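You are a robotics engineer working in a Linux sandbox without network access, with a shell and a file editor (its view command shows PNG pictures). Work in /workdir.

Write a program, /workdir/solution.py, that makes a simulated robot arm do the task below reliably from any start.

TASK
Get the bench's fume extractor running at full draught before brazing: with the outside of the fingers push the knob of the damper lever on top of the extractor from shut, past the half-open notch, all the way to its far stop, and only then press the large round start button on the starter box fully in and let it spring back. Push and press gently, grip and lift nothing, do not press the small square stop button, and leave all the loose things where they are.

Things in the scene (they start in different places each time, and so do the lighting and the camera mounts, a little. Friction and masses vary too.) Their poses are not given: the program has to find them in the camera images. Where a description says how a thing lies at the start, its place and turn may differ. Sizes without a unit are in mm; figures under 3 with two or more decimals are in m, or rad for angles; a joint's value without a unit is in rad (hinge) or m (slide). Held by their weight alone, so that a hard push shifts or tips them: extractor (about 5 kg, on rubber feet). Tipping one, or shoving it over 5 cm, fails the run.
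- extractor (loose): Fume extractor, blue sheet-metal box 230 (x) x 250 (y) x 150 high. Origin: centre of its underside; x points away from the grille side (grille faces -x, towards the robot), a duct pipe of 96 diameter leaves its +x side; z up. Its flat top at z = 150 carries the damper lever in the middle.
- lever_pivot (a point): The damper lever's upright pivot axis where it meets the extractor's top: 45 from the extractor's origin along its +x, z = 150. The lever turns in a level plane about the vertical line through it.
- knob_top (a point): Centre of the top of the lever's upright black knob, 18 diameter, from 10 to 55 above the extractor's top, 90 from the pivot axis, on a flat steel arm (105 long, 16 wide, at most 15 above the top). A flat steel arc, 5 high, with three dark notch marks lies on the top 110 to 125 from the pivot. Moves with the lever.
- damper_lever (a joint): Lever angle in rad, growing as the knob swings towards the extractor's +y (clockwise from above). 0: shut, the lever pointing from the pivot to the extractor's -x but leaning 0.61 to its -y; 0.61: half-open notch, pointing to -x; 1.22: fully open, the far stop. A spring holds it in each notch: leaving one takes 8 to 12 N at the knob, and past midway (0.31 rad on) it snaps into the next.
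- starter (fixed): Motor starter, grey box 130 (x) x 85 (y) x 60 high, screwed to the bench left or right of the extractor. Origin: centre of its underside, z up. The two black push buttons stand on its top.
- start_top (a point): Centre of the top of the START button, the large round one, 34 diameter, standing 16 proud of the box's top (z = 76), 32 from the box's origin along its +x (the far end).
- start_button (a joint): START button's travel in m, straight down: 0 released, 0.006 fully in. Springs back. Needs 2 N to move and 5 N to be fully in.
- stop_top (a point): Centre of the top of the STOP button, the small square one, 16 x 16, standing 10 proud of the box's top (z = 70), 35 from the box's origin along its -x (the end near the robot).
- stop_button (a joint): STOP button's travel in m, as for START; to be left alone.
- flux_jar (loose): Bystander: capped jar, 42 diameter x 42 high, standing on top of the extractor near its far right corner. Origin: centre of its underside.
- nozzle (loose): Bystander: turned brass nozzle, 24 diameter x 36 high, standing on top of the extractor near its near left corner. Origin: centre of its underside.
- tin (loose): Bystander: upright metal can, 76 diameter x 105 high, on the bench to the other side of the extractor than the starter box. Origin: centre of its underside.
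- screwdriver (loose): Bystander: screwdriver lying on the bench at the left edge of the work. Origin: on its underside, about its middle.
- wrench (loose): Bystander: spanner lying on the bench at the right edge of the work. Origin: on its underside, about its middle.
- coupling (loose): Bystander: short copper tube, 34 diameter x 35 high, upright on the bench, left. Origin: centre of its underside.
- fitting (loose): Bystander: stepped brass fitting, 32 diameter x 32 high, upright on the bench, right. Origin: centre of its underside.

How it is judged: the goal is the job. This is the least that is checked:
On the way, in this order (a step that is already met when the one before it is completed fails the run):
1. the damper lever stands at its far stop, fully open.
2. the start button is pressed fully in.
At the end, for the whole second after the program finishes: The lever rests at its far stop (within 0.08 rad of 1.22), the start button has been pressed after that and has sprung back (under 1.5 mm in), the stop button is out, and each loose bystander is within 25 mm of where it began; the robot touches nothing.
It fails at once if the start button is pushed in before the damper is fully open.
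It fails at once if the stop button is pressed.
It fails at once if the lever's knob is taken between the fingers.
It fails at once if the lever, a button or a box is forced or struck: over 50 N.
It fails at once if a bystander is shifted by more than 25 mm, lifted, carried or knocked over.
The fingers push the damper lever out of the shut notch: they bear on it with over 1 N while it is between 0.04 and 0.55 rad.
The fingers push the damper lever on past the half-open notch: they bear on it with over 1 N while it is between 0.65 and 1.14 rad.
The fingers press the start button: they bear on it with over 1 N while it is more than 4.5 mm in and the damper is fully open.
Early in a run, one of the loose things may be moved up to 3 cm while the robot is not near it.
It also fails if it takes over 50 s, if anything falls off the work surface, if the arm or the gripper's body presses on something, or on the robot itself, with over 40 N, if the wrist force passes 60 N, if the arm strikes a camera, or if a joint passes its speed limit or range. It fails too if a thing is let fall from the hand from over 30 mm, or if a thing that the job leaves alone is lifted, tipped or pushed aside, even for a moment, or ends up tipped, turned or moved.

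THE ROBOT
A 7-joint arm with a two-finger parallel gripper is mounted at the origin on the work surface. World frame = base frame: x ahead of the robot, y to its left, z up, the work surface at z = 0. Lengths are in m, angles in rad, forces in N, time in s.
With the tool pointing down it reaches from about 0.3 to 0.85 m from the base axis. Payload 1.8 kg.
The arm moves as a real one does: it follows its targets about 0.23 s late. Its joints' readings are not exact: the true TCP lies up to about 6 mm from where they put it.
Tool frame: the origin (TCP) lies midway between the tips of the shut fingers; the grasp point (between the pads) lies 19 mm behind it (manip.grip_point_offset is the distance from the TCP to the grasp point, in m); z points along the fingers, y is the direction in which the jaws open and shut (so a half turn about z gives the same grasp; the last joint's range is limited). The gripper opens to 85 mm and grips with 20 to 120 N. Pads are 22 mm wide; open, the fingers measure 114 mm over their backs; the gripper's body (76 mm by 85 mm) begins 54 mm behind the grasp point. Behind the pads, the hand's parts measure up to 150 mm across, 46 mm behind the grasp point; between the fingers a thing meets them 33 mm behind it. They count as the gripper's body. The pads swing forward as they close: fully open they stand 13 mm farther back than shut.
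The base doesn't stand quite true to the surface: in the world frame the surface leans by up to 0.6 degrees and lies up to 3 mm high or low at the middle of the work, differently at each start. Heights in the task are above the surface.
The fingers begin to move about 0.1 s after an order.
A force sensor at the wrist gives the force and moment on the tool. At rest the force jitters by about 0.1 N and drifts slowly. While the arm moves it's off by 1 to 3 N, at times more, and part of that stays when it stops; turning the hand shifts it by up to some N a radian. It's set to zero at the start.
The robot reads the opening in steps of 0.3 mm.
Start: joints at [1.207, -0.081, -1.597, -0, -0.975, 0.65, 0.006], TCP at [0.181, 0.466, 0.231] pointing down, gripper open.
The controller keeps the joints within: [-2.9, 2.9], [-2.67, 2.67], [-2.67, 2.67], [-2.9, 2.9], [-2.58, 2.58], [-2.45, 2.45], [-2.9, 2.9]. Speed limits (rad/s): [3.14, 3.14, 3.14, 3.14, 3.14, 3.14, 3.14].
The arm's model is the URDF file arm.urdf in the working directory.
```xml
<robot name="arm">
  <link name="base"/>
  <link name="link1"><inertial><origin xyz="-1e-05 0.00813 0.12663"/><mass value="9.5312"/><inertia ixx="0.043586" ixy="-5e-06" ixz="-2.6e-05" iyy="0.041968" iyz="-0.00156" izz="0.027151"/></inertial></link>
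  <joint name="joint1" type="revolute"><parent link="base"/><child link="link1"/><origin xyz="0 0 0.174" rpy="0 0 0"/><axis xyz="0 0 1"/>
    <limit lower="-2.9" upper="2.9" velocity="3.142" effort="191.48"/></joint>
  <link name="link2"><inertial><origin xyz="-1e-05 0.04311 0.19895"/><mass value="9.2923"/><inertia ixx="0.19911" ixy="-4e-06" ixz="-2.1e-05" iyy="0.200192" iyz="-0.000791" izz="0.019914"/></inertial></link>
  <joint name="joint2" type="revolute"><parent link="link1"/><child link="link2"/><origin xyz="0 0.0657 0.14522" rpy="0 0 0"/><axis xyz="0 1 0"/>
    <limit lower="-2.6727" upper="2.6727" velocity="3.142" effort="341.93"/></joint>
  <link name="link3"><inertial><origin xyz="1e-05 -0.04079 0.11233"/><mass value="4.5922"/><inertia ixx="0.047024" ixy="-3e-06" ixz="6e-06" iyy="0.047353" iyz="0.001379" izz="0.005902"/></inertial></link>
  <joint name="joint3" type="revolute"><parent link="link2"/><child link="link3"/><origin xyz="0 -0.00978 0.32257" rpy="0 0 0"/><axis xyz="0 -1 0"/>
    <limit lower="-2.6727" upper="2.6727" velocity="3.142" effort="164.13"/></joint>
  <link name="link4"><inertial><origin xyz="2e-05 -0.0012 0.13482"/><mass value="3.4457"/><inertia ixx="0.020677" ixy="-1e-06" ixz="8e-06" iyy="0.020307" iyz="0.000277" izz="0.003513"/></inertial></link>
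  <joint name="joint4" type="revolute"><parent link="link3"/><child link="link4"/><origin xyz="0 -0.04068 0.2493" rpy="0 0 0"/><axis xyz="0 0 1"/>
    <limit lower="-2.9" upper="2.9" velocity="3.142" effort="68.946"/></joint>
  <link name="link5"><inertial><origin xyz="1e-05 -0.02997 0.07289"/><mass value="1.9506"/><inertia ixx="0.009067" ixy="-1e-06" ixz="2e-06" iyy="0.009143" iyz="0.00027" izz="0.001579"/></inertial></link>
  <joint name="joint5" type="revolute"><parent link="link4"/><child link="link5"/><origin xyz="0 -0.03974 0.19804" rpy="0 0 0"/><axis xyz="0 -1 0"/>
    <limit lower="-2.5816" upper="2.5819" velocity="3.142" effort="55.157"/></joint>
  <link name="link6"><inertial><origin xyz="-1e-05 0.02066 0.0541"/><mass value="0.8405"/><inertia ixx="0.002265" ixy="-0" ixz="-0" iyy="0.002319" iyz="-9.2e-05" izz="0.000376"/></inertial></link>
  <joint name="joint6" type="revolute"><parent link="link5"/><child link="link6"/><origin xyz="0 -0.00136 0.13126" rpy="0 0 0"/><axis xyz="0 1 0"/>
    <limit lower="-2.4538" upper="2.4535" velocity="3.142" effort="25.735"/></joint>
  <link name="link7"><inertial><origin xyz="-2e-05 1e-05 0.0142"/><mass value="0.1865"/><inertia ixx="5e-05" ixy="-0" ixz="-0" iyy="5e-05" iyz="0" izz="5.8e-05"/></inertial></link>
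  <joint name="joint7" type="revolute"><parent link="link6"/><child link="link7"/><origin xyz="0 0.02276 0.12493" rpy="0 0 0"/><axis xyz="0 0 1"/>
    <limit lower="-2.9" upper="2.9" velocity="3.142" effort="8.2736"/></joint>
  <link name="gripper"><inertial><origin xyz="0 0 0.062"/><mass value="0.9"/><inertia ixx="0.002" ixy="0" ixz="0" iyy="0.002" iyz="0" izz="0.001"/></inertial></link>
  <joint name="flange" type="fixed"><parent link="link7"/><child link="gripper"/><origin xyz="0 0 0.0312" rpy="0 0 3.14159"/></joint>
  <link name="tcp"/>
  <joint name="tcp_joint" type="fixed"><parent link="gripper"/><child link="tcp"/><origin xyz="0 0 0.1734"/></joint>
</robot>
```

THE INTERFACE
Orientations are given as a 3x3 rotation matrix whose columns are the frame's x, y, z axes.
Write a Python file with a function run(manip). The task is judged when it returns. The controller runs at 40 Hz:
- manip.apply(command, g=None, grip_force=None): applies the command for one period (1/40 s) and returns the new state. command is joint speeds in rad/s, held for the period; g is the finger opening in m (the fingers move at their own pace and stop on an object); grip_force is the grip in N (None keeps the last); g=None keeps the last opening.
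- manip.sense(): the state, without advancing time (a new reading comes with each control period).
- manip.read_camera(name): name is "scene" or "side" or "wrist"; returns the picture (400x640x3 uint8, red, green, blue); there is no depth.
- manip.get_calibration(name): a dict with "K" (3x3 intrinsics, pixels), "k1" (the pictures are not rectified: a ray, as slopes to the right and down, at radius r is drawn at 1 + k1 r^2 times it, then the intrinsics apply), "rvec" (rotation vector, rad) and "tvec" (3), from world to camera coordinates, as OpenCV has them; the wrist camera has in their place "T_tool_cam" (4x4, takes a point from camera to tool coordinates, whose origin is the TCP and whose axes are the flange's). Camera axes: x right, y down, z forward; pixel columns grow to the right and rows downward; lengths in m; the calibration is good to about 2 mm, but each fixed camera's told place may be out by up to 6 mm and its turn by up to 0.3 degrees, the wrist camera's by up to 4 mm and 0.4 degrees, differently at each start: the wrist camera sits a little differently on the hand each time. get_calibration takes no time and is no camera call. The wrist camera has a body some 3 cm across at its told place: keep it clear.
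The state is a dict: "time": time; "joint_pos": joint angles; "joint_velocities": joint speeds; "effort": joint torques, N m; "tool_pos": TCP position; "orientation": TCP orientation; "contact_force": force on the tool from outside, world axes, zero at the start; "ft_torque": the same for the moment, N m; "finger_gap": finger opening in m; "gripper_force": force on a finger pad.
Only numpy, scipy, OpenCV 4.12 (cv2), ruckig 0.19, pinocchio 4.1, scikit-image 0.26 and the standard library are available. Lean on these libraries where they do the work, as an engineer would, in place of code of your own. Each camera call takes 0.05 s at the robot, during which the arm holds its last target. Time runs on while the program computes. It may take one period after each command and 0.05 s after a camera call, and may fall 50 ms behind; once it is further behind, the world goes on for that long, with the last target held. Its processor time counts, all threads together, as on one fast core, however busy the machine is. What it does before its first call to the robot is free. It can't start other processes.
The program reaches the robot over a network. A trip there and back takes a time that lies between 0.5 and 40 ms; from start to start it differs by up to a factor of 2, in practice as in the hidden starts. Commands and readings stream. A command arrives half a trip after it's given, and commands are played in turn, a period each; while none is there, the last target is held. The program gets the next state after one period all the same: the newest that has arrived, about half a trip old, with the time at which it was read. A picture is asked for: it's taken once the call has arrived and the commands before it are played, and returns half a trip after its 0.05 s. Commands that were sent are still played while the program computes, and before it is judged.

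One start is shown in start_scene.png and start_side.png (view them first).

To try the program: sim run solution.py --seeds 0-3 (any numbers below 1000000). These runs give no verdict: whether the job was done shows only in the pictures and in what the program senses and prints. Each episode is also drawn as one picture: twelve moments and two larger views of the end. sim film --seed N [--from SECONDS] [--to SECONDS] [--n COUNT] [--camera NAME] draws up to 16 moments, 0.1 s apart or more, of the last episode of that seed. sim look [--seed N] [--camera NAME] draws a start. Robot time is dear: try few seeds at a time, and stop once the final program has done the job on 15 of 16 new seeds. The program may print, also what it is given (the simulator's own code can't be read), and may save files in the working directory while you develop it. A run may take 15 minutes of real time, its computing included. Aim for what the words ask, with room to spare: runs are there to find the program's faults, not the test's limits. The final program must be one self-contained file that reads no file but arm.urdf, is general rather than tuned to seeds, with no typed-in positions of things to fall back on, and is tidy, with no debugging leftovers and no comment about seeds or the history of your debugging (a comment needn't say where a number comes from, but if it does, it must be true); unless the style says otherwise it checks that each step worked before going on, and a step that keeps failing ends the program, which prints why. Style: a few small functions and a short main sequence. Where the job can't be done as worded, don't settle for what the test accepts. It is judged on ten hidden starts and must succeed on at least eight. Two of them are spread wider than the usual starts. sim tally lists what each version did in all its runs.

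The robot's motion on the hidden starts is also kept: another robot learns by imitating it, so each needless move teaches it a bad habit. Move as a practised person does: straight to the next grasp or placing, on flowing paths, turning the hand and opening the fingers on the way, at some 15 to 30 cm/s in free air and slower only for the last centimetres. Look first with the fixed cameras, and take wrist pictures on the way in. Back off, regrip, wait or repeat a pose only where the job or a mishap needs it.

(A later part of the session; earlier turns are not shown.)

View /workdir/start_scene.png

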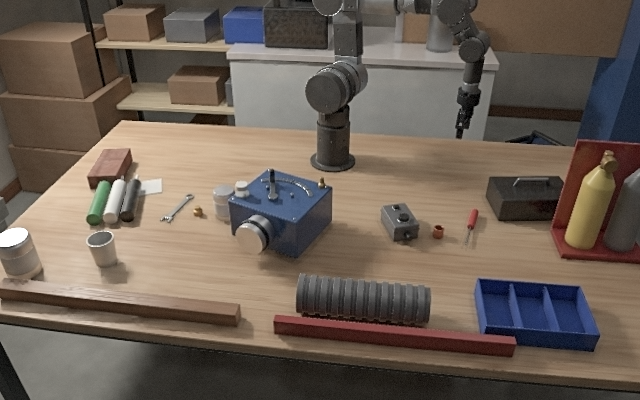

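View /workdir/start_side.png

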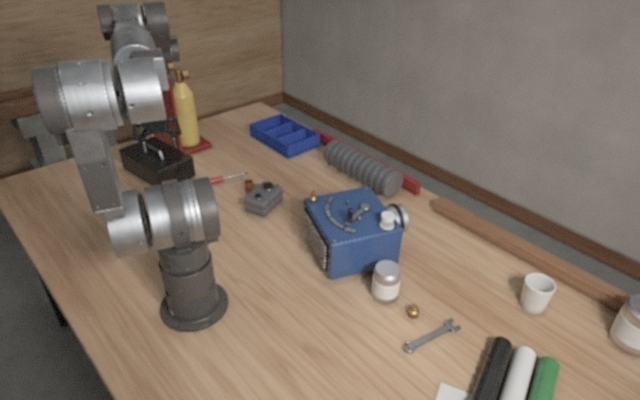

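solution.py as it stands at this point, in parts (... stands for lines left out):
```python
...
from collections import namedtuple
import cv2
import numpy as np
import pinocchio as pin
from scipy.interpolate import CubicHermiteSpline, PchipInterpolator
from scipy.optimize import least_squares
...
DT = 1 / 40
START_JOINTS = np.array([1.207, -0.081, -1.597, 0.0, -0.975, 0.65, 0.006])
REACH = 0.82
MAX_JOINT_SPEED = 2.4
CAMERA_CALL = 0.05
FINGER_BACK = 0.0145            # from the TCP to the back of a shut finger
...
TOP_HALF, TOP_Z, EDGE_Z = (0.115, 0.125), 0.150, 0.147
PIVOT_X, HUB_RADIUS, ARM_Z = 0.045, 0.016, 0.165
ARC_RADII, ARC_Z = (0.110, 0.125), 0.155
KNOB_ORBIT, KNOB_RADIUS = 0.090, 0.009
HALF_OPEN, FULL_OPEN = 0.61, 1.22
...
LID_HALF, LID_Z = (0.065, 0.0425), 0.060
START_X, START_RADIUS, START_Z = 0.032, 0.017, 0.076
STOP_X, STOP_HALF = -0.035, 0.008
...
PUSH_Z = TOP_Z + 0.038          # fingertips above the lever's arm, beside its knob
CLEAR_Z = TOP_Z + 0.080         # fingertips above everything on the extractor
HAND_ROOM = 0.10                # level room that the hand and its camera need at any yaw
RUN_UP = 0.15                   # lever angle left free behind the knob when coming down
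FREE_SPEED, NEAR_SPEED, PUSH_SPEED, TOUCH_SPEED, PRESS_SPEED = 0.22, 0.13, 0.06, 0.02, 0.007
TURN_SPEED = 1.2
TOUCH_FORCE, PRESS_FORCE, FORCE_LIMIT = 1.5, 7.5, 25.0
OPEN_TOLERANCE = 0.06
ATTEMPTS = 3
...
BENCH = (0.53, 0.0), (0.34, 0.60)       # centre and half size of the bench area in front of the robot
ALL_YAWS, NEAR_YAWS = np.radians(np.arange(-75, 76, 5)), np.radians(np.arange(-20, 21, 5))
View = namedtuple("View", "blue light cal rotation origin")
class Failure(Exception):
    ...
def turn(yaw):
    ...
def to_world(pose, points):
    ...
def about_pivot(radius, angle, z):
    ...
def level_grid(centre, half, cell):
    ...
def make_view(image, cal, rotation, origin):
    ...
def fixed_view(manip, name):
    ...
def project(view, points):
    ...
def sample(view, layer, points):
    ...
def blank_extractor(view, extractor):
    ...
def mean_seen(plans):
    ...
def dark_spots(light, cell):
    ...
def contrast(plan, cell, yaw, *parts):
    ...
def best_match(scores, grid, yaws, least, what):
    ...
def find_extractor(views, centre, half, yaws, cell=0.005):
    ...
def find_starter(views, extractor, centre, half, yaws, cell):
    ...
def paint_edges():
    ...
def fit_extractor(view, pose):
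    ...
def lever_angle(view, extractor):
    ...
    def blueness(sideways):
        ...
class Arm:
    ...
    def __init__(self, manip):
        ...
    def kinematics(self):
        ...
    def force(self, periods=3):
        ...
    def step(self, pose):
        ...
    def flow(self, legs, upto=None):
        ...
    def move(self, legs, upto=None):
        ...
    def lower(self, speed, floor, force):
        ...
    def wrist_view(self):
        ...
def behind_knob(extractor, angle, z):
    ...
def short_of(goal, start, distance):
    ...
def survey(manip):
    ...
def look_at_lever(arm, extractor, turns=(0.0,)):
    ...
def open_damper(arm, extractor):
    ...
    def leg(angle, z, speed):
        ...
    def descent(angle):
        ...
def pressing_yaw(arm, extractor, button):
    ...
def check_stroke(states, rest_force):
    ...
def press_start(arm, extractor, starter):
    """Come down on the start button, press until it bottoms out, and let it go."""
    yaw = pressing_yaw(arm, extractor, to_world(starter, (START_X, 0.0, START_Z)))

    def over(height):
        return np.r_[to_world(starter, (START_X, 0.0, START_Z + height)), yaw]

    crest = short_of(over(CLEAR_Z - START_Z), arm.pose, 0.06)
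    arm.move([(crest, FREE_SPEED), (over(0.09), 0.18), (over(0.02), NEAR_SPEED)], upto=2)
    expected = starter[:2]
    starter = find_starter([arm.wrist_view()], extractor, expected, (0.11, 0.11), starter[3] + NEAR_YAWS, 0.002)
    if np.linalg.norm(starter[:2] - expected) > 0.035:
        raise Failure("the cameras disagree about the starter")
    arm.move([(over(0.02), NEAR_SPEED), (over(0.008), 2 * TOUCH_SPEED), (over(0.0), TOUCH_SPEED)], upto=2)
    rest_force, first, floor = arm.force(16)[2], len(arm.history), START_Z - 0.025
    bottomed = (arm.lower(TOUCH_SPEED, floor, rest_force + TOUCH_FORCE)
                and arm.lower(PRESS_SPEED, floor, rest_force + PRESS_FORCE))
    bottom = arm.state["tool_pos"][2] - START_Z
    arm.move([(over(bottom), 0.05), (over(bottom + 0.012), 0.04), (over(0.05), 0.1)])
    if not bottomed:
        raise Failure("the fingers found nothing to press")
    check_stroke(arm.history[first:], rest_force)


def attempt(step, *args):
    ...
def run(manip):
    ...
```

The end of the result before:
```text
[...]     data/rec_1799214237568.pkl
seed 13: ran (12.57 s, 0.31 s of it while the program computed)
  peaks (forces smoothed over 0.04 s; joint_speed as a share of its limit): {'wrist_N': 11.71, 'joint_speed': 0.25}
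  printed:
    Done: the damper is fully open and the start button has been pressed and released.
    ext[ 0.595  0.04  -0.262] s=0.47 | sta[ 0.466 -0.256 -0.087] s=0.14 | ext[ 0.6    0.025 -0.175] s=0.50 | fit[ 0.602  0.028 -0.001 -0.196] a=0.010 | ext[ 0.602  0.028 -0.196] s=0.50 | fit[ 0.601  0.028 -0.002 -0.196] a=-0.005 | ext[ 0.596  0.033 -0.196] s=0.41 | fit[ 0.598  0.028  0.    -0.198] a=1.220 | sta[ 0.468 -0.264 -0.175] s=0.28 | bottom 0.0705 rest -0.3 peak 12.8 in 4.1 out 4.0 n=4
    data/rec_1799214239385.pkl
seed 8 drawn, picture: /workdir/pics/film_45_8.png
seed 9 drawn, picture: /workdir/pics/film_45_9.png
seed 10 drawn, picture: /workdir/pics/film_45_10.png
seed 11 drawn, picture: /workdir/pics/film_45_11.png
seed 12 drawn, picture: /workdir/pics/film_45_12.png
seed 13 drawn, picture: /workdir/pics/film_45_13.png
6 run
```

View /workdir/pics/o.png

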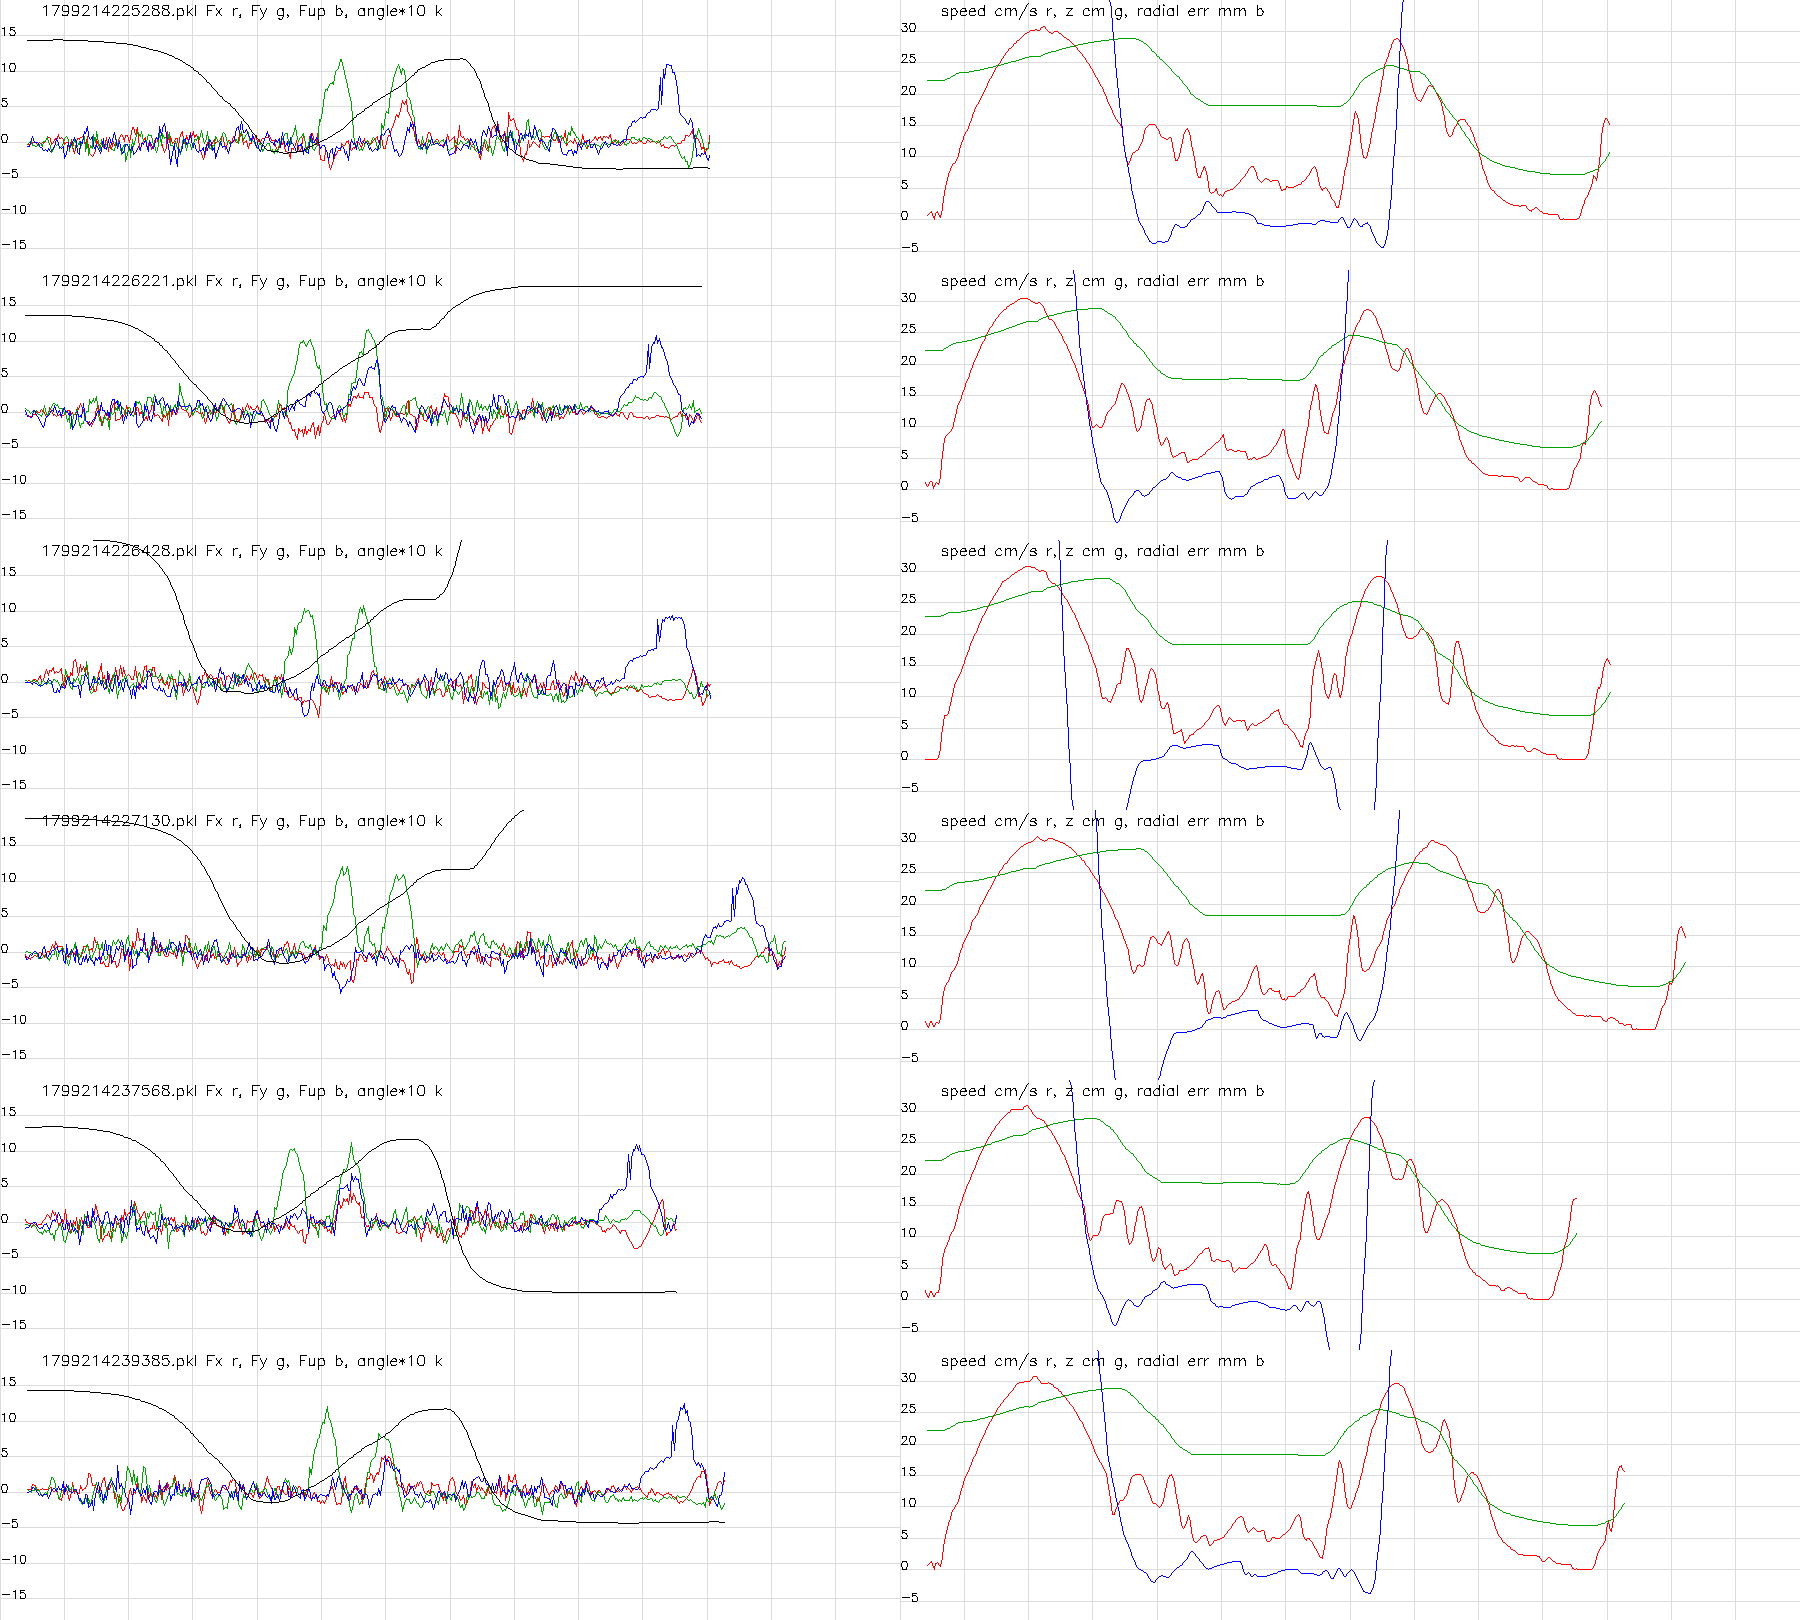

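```bash
cd /workdir; sim film --seed 10 --from 9 --to 11.5 --n 4 --camera side;  sim film --seed 10 --from 4.5 --to 11.2 --n 12 --camera wrist; sed -i 's/(over(bottom + 0.012), 0.04)/(over(bottom + 0.012), 0.03)/' solution.py; cat solution.py
```

```text
picture: /workdir/pics/part_1_10.png
picture: /workdir/pics/part_2_10.png
"""Open the fume extractor's damper with the back of a finger, then press START.

The fixed cameras find both boxes and wrist pictures taken on the way in refine
them. A pose, of a box or of the downward-pointing hand, is (x, y, z, yaw).
"""
from collections import namedtuple

import cv2
import numpy as np
import pinocchio as pin
from scipy.interpolate import CubicHermiteSpline, PchipInterpolator
from scipy.optimize import least_squares

cv2.setNumThreads(1)

# Robot
DT = 1 / 40
START_JOINTS = np.array([1.207, -0.081, -1.597, 0.0, -0.975, 0.65, 0.006])
REACH = 0.82
MAX_JOINT_SPEED = 2.4
CAMERA_CALL = 0.05
FINGER_BACK = 0.0145            # from the TCP to the back of a shut finger

# Extractor, in its own frame
TOP_HALF, TOP_Z, EDGE_Z = (0.115, 0.125), 0.150, 0.147
PIVOT_X, HUB_RADIUS, ARM_Z = 0.045, 0.016, 0.165
ARC_RADII, ARC_Z = (0.110, 0.125), 0.155
KNOB_ORBIT, KNOB_RADIUS = 0.090, 0.009
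HALF_OPEN, FULL_OPEN = 0.61, 1.22

# Starter, in its own frame
LID_HALF, LID_Z = (0.065, 0.0425), 0.060
START_X, START_RADIUS, START_Z = 0.032, 0.017, 0.076
STOP_X, STOP_HALF = -0.035, 0.008

# Motion
PUSH_Z = TOP_Z + 0.038          # fingertips above the lever's arm, beside its knob
CLEAR_Z = TOP_Z + 0.080         # fingertips above everything on the extractor
HAND_ROOM = 0.10                # level room that the hand and its camera need at any yaw
RUN_UP = 0.15                   # lever angle left free behind the knob when coming down
FREE_SPEED, NEAR_SPEED, PUSH_SPEED, TOUCH_SPEED, PRESS_SPEED = 0.22, 0.13, 0.06, 0.02, 0.007
TURN_SPEED = 1.2
TOUCH_FORCE, PRESS_FORCE, FORCE_LIMIT = 1.5, 7.5, 25.0
OPEN_TOLERANCE = 0.06
ATTEMPTS = 3

# Search
BENCH = (0.53, 0.0), (0.34, 0.60)       # centre and half size of the bench area in front of the robot
ALL_YAWS, NEAR_YAWS = np.radians(np.arange(-75, 76, 5)), np.radians(np.arange(-20, 21, 5))

View = namedtuple("View", "blue light cal rotation origin")


class Failure(Exception):
    """A step did not work; the message says why."""


# ---------------------------------------------------------------- geometry

def turn(yaw):
    return pin.rpy.rpyToMatrix(0.0, 0.0, yaw)


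def to_world(pose, points):
    return np.asarray(points) @ turn(pose[3]).T + pose[:3]


def about_pivot(radius, angle, z):
    """Points in the extractor's frame at a radius from the pivot and a lever angle."""
    lean = angle - HALF_OPEN
    return np.stack(np.broadcast_arrays(PIVOT_X - radius * np.cos(lean), radius * np.sin(lean), z), -1)


def level_grid(centre, half, cell):
    x, y = (np.arange(-n, n + 1) * cell for n in np.rint(np.divide(half, cell)))
    return np.stack(np.broadcast_arrays(x[:, None], y[None, :], 0.0), -1) + centre


# ---------------------------------------------------------------- vision

def make_view(image, cal, rotation, origin):
    """Log blue/red ratio (wood < grey = 0 < blue paint) and log brightness, with the camera's pose."""
    rgb = image.astype(np.float32) + 6.0
    light = cv2.cvtColor(rgb, cv2.COLOR_RGB2GRAY)
    return View(cv2.log(rgb[..., 2] / rgb[..., 0]), cv2.log(light), cal, rotation, origin)


def fixed_view(manip, name):
    cal = manip.get_calibration(name)
    rotation = cv2.Rodrigues(np.asarray(cal["rvec"]))[0].T
    return make_view(manip.read_camera(name), cal, rotation, -rotation @ cal["tvec"])


def project(view, points):
    cam = (points - view.origin) @ view.rotation
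    ray = cam[..., :2] / cam[..., 2:]
    ray *= 1 + view.cal["k1"] * np.minimum(ray[..., :1] ** 2 + ray[..., 1:] ** 2, 2.0)
    return (ray @ view.cal["K"][:2, :2].T + view.cal["K"][:2, 2]).astype(np.float32)


def sample(view, layer, points):
    """A view's layer at a 2-D array of world points; NaN outside the picture."""
    return cv2.remap(layer, project(view, points), None, cv2.INTER_LINEAR, borderValue=np.nan)


def blank_extractor(view, extractor):
    """Mark as unseen whatever lies within the extractor's outline."""
    corners = [(x * TOP_HALF[0], y * TOP_HALF[1], z) for x in (-1, 1) for y in (-1, 1) for z in (0.0, TOP_Z)]
    outline = cv2.convexHull(project(view, to_world(extractor, corners))).astype(np.int32)
    for layer in (view.blue, view.light):
        cv2.fillConvexPoly(layer, outline, np.nan)


def mean_seen(plans):
    """The mean over the views that see each cell; 0 where none does."""
    return np.nansum(plans, 0) / np.isfinite(plans).sum(0).clip(1).astype(np.float32)


def dark_spots(light, cell):
    """How much darker than its surroundings each button-sized spot of a plan view is."""
    window = np.ones((2 * int(0.025 / cell) + 1,) * 2, np.uint8)
    depth = cv2.morphologyEx(np.nan_to_num(light), cv2.MORPH_BLACKHAT, window).clip(0, 0.6)
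    return np.where(np.isnan(light), light, depth)


def contrast(plan, cell, yaw, *parts):
    """Slide (weight, mask) parts, turned by yaw, over a plan view: the weighted sum of their means."""
    kernel = sum(weight * mask / mask.sum() for weight, mask in parts).astype(np.float32)
    middle = (len(kernel) - 1) / 2
    kernel = cv2.warpAffine(kernel, cv2.getRotationMatrix2D((middle, middle), np.degrees(yaw), 1), kernel.shape)
    return cv2.filter2D(plan, -1, kernel, borderType=cv2.BORDER_REPLICATE)


def best_match(scores, grid, yaws, least, what):
    scores = np.array(scores) * (np.hypot(grid[..., 0], grid[..., 1]) < REACH)
    k, i, j = np.unravel_index(scores.argmax(), scores.shape)
    if scores[k, i, j] < least:
        raise Failure(f"cannot see the {what}")
    return np.array([grid[i, j, 0], grid[i, j, 1], 0.0, yaws[k]])


def find_extractor(views, centre, half, yaws, cell=0.005):
    """Match the blue top, with its steel arc, in plan views."""
    grid = level_grid((*centre, TOP_Z), half, cell)
    plans = [np.clip((sample(view, view.blue, grid) - 0.08) / 0.25, 0, 1) for view in views]
    plan = np.nan_to_num(np.mean(plans, 0), nan=0.5)
    x, y, _ = level_grid(0.0, (0.2, 0.2), cell).transpose(2, 0, 1)
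    beyond = np.maximum(abs(x) - TOP_HALF[0], abs(y) - TOP_HALF[1])
    radius, lean = np.hypot(PIVOT_X - x, y), np.arctan2(y, PIVOT_X - x)
    steel = (radius < HUB_RADIUS) | (radius > ARC_RADII[0]) & (radius < ARC_RADII[1]) & (abs(lean) < 0.75)
    parts = (1.0, (beyond < 0) & ~steel), (-0.65, (beyond > 0) & (beyond < 0.025)), (-0.35, steel)
    return best_match([contrast(plan, cell, yaw, *parts) for yaw in yaws], grid, yaws, 0.12, "extractor")


def find_starter(views, extractor, centre, half, yaws, cell):
    """Match the grey lid, with its two dark buttons, in plan views to the extractor's left and right."""
    grid = level_grid((*centre, LID_Z), half, cell)
    grey = mean_seen([np.clip(1 - abs(sample(view, view.blue, grid) - 0.03) / 0.3, 0, 1) for view in views])
    dark = mean_seen([dark_spots(sample(view, view.light, grid + (0, 0, 0.012)), cell) for view in views])
    x, y, _ = level_grid(0.0, (0.108, 0.108), cell).transpose(2, 0, 1)
    beyond = np.maximum(abs(x) - LID_HALF[0], abs(y) - LID_HALF[1])
    start, stop = np.hypot(x - START_X, y) < START_RADIUS, np.maximum(abs(x - STOP_X), abs(y)) < STOP_HALF
    lid = (1.0, beyond < 0), (-1.0, (beyond > 0) & (beyond < 0.02))
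    buttons = (0.7, start), (0.3, stop), (-1.0, (beyond < -0.005) & ~start & ~stop)
    aside = abs((grid - extractor[:3]) @ turn(extractor[3])[:, 1]) > TOP_HALF[1] + 0.02
    scores = [aside * contrast(grey, cell, yaw, *lid).clip(0) * contrast(dark, cell, yaw, *buttons) for yaw in yaws]
    return best_match(scores, grid, yaws, 0.04, "starter")


def paint_edges():
    """Points on the borders of the extractor's blue top, and level normals pointing into the paint."""
    points, normals = [], []
    for radius, z, side, angles in ((ARC_RADII[0], ARC_Z, -1, np.linspace(-0.1, 1.32, 30)),
                                    (ARC_RADII[1], ARC_Z, 1, np.linspace(-0.1, 1.32, 30)),
                                    (HUB_RADIUS, ARM_Z, 1, np.linspace(0, 2 * np.pi, 30))):
        points.append(about_pivot(radius, angles, z))
        normals.append(about_pivot(side, angles, 0.0) - (PIVOT_X, 0, 0))
    for nx, ny in ((1, 0), (-1, 0), (0, 1), (0, -1)):
        along = np.linspace(-0.9, 0.9, 25)[:, None]
        points.append(((nx, ny, 1) + along * (ny, nx, 0)) * (*TOP_HALF, EDGE_Z))
        normals.append(np.tile((-nx, -ny, 0.0), (len(along), 1)))
    return np.vstack(points), np.vstack(normals)


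def fit_extractor(view, pose):
    """Refine the extractor's pose, height included, on the paint's borders in a wrist view."""
    local_points, local_normals = paint_edges()
    for reach in (0.015, 0.008, 0.004):
        points, normals = to_world(pose, local_points), local_normals @ turn(pose[3]).T
        steps = np.linspace(-reach, reach, 41)
        across = sample(view, view.blue, points[:, None] + steps[:, None] * normals[:, None]).clip(0, 0.6)
        rise = np.nan_to_num(across[:, 4:] - across[:, :-4])
        seen = (rise.max(1) > 0.1) & np.isfinite(across).all(1)
        offset, points, normals = steps[2:-2][rise.argmax(1)][seen], points[seen], normals[seen]
        ray = points - view.origin
        jacobian = np.c_[normals[:, :2], -(normals * ray).sum(1) / ray[:, 2],
                         np.cross(points - pose[:3], normals)[:, 2]]
        if len(offset) < 40:
            raise Failure("too little of the extractor is in the wrist picture")
        fit = least_squares(lambda step: jacobian @ step - offset, np.zeros(4), lambda step: jacobian.copy(),
                            loss="cauchy", f_scale=reach / 6, x_scale=(0.01, 0.01, 0.01, 0.1), ftol=1e-4)
        pose = pose + fit.x
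    if np.sum(abs(fit.fun) < 0.0015) < 40:
        raise Failure("the wrist picture does not match the extractor")
    return pose


def lever_angle(view, extractor):
    """The angle at which the lever's steel arm stands out most from the paint on both sides of it."""
    angles = np.arange(-0.3, FULL_OPEN + 0.3, 0.005)

    def blueness(sideways):
        along, aside = (a.ravel() for a in np.meshgrid(np.linspace(0.025, 0.07, 12), sideways))
        strip = about_pivot(np.hypot(along, aside), angles[:, None] + np.arctan2(aside, along), ARM_Z)
        return np.nan_to_num(sample(view, view.blue, to_world(extractor, strip)).clip(0, 0.6)).mean(1)

    flank = np.linspace(0.009, 0.014, 4)
    score = np.minimum(blueness(flank), blueness(-flank)) - blueness(np.linspace(-0.007, 0.007, 9))
    if score.max() < 0.08:
        raise Failure("cannot see the damper lever")
    return angles[score.argmax()]


# ---------------------------------------------------------------- arm

class Arm:
    """Streams a smooth path of hand poses to the joints, with the fingers shut."""

    def __init__(self, manip):
        self.manip = manip
        self.model = pin.buildModelFromUrdf("arm.urdf")
        self.data, self.tcp = self.model.createData(), self.model.getFrameId("tcp")
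        self.camera = manip.get_calibration("wrist")
        self.joints = START_JOINTS.copy()
        hand = self.kinematics()[0]
        self.pose = np.r_[hand.translation, pin.rpy.matrixToRpy(hand.rotation)[2]]
        self.velocity = np.zeros(4)
        self.state = manip.sense()
        self.history = [self.state]

    def kinematics(self):
        jacobian = pin.computeFrameJacobian(self.model, self.data, self.joints, self.tcp, pin.LOCAL_WORLD_ALIGNED)
        return pin.updateFramePlacement(self.model, self.data, self.tcp), jacobian

    def force(self, periods=3):
        return np.mean([state["contact_force"] for state in self.history[-periods:]], 0)

    def step(self, pose):
        hand, jacobian = self.kinematics()
        down = pin.rpy.rpyToMatrix(np.pi, 0.0, pose[3])
        error = np.r_[pose[:3] - hand.translation, pin.log3(down @ hand.rotation.T)]
        posture = (START_JOINTS - self.joints) * (0, 0, 0, 1, 0, 1, 0)
        speeds = posture + np.linalg.pinv(jacobian) @ (error / DT - jacobian @ posture)
        speeds /= max(1.0, abs(speeds).max() / MAX_JOINT_SPEED)
        self.joints += speeds * DT
        self.pose = pose
        self.state = self.manip.apply(speeds, g=0.0)
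        self.history.append(self.state)

    def flow(self, legs, upto=None):
        """Yield the poses of a spline through (pose, speed) legs, or through only the first `upto`."""
        poses = np.array([self.pose] + [pose for pose, _ in legs])
        change = np.diff(poses, axis=0)
        spans = np.maximum(np.linalg.norm(change[:, :3], axis=1) / [speed for _, speed in legs],
                           abs(change[:, 3]) / TURN_SPEED)
        ticks = np.r_[0, np.cumsum(np.rint(spans / DT).clip(2))]
        slopes = PchipInterpolator(ticks * DT, poses)(ticks * DT, 1)
        slopes[0], slopes[-1] = self.velocity, 0.0
        path = CubicHermiteSpline(ticks * DT, poses, slopes)
        for time in np.arange(1, ticks[upto or -1] + 1) * DT:
            self.velocity = path(time, 1)
            yield path(time)

    def move(self, legs, upto=None):
        """Follow the legs; if something blocks the hand, give way, rise clear and fail."""
        for pose in self.flow(legs, upto):
            self.step(pose)
            force = self.force()
            if np.linalg.norm(force) > FORCE_LIMIT:
                self.velocity = np.zeros(4)
                eased = np.r_[self.state["tool_pos"] + 0.008 * force / np.linalg.norm(force), pose[3]]
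                clear = np.r_[eased[:2], max(eased[2], CLEAR_Z), eased[3]]
                for escape in self.flow([(eased, FREE_SPEED), (clear, NEAR_SPEED)]):
                    self.step(escape)
                raise Failure("the hand met an obstacle")

    def lower(self, speed, floor, force):
        """Sink until the upward force passes `force`; False if the height `floor` comes first."""
        self.velocity = np.zeros(4)
        while self.force(2)[2] < force:
            if self.pose[2] < floor:
                return False
            self.step(self.pose - (0, 0, speed * DT, 0))
        return True

    def wrist_view(self):
        """A wrist picture, placed where the moving hand was when it was taken."""
        before = self.state
        image = self.manip.read_camera("wrist")
        after = self.state = self.manip.sense()
        share = max(0.0, 1 - CAMERA_CALL / max(after["time"] - before["time"], DT))
        hand = pin.SE3.Interpolate(*(pin.SE3(s["orientation"], s["tool_pos"]) for s in (before, after)), share)
        camera = hand.homogeneous @ self.camera["T_tool_cam"]
        return make_view(image, self.camera, camera[:3, :3], camera[:3, 3])


# ---------------------------------------------------------------- job

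def behind_knob(extractor, angle, z):
    """The hand pose that lays the back of a finger flat against the knob at this lever angle."""
    gap = KNOB_RADIUS + FINGER_BACK
    point = about_pivot(np.hypot(KNOB_ORBIT, gap), angle - np.arctan2(gap, KNOB_ORBIT), z)
    return np.r_[to_world(extractor, point), extractor[3] + HALF_OPEN - angle]


def short_of(goal, start, distance):
    """The pose over the line from start to goal that lies `distance` before the goal."""
    share = min(distance / max(np.linalg.norm((goal - start)[:2]), 1e-6), 0.5)
    return goal + share * (start - goal) * (1, 1, 0, 1)


def survey(manip):
    views = [fixed_view(manip, name) for name in ("scene", "side")]
    extractor = find_extractor(views, *BENCH, ALL_YAWS)
    for view in views:
        blank_extractor(view, extractor)
    return extractor, find_starter(views, extractor, *BENCH, ALL_YAWS, 0.004)


def look_at_lever(arm, extractor, turns=(0.0,)):
    """The extractor's pose, sought near the given one at these extra yaws, and the lever's angle."""
    view = arm.wrist_view()
    rough = find_extractor([view], extractor[:2], (0.19, 0.19), extractor[3] + np.array(turns))
    extractor = fit_extractor(view, rough)
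    return extractor, lever_angle(view, extractor)


def open_damper(arm, extractor):
    """Come down behind the knob, sweep it round to its far stop, and see it there while rising."""
    def leg(angle, z, speed):
        return behind_knob(extractor, angle, z), speed

    def descent(angle):
        return [leg(angle - RUN_UP, z, NEAR_SPEED) for z in (CLEAR_Z, PUSH_Z + 0.006)]

    lookout = short_of(behind_knob(extractor, -RUN_UP, CLEAR_Z + 0.06), arm.pose, 0.04)
    arm.move([(lookout, FREE_SPEED)] + descent(0.0), upto=1)
    extractor, angle = look_at_lever(arm, extractor, NEAR_YAWS)
    if angle < FULL_OPEN - OPEN_TOLERANCE:
        arm.move(descent(angle), upto=1)
        extractor, angle = look_at_lever(arm, extractor)
        sweep = [leg(a, PUSH_Z, PUSH_SPEED) for a in np.arange(angle - 0.06, FULL_OPEN - 0.06, 0.1)]
        arm.move(descent(angle)[1:] + sweep + [leg(FULL_OPEN, PUSH_Z, PUSH_SPEED / 2)])
        arm.move([leg(FULL_OPEN - 0.08, z, NEAR_SPEED) for z in (CLEAR_Z, CLEAR_Z + 0.01)], upto=1)
        extractor, angle = look_at_lever(arm, extractor)
    if abs(angle - FULL_OPEN) > OPEN_TOLERANCE:
        raise Failure(f"the lever stands at {angle:.2f} rad, not at its far stop")
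    return extractor


def pressing_yaw(arm, extractor, button):
    """The hand's present yaw, or, close to the extractor, the one that turns its narrow back to it."""
    beside = (button - extractor[:3]) @ turn(extractor[3])
    room = np.linalg.norm((abs(beside[:2]) - TOP_HALF).clip(0))
    return arm.pose[3] if room > HAND_ROOM else extractor[3] + np.copysign(np.pi / 2, beside[1])


def check_stroke(states, rest_force):
    """The button's spring must have been felt just above the hard stop, going in and coming out."""
    heights = np.array([state["tool_pos"][2] for state in states])
    forces = np.array([state["contact_force"][2] for state in states]) - rest_force
    mid_stroke = abs(heights - heights.min() - 0.0025) < 0.0015
    going_in = np.arange(len(states)) < heights.argmin()
    for phase, fault in ((going_in, "go in"), (~going_in, "spring back")):
        felt = forces[mid_stroke & phase]
        if len(felt) == 0 or felt.mean() < 1.0:
            raise Failure(f"the start button did not {fault}")


def press_start(arm, extractor, starter):
    """Come down on the start button, press until it bottoms out, and let it go."""
    yaw = pressing_yaw(arm, extractor, to_world(starter, (START_X, 0.0, START_Z)))

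    def over(height):
        return np.r_[to_world(starter, (START_X, 0.0, START_Z + height)), yaw]

    crest = short_of(over(CLEAR_Z - START_Z), arm.pose, 0.06)
    arm.move([(crest, FREE_SPEED), (over(0.09), 0.18), (over(0.02), NEAR_SPEED)], upto=2)
    expected = starter[:2]
    starter = find_starter([arm.wrist_view()], extractor, expected, (0.11, 0.11), starter[3] + NEAR_YAWS, 0.002)
    if np.linalg.norm(starter[:2] - expected) > 0.035:
        raise Failure("the cameras disagree about the starter")
    arm.move([(over(0.02), NEAR_SPEED), (over(0.008), 2 * TOUCH_SPEED), (over(0.0), TOUCH_SPEED)], upto=2)
    rest_force, first, floor = arm.force(16)[2], len(arm.history), START_Z - 0.025
    bottomed = (arm.lower(TOUCH_SPEED, floor, rest_force + TOUCH_FORCE)
                and arm.lower(PRESS_SPEED, floor, rest_force + PRESS_FORCE))
    bottom = arm.state["tool_pos"][2] - START_Z
    arm.move([(over(bottom), 0.05), (over(bottom + 0.012), 0.03), (over(0.05), 0.1)])
    if not bottomed:
        raise Failure("the fingers found nothing to press")
    check_stroke(arm.history[first:], rest_force)


def attempt(step, *args):
    for _ in range(ATTEMPTS):
        try:
            return step(*args)
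        except Failure as reason:
            print(f"{step.__name__}: {reason}")
    raise Failure(f"{step.__name__} failed {ATTEMPTS} times")


def run(manip):
    arm = Arm(manip)
    try:
        extractor, starter = attempt(survey, manip)
        extractor = attempt(open_damper, arm, extractor)
        attempt(press_start, arm, extractor, starter)
        print("Done: the damper is fully open and the start button has been pressed and released.")
    except Failure as reason:
        print(f"Stopped: {reason}")
```

View /workdir/pics/part_1_10.png

View /workdir/pics/part_2_10.png

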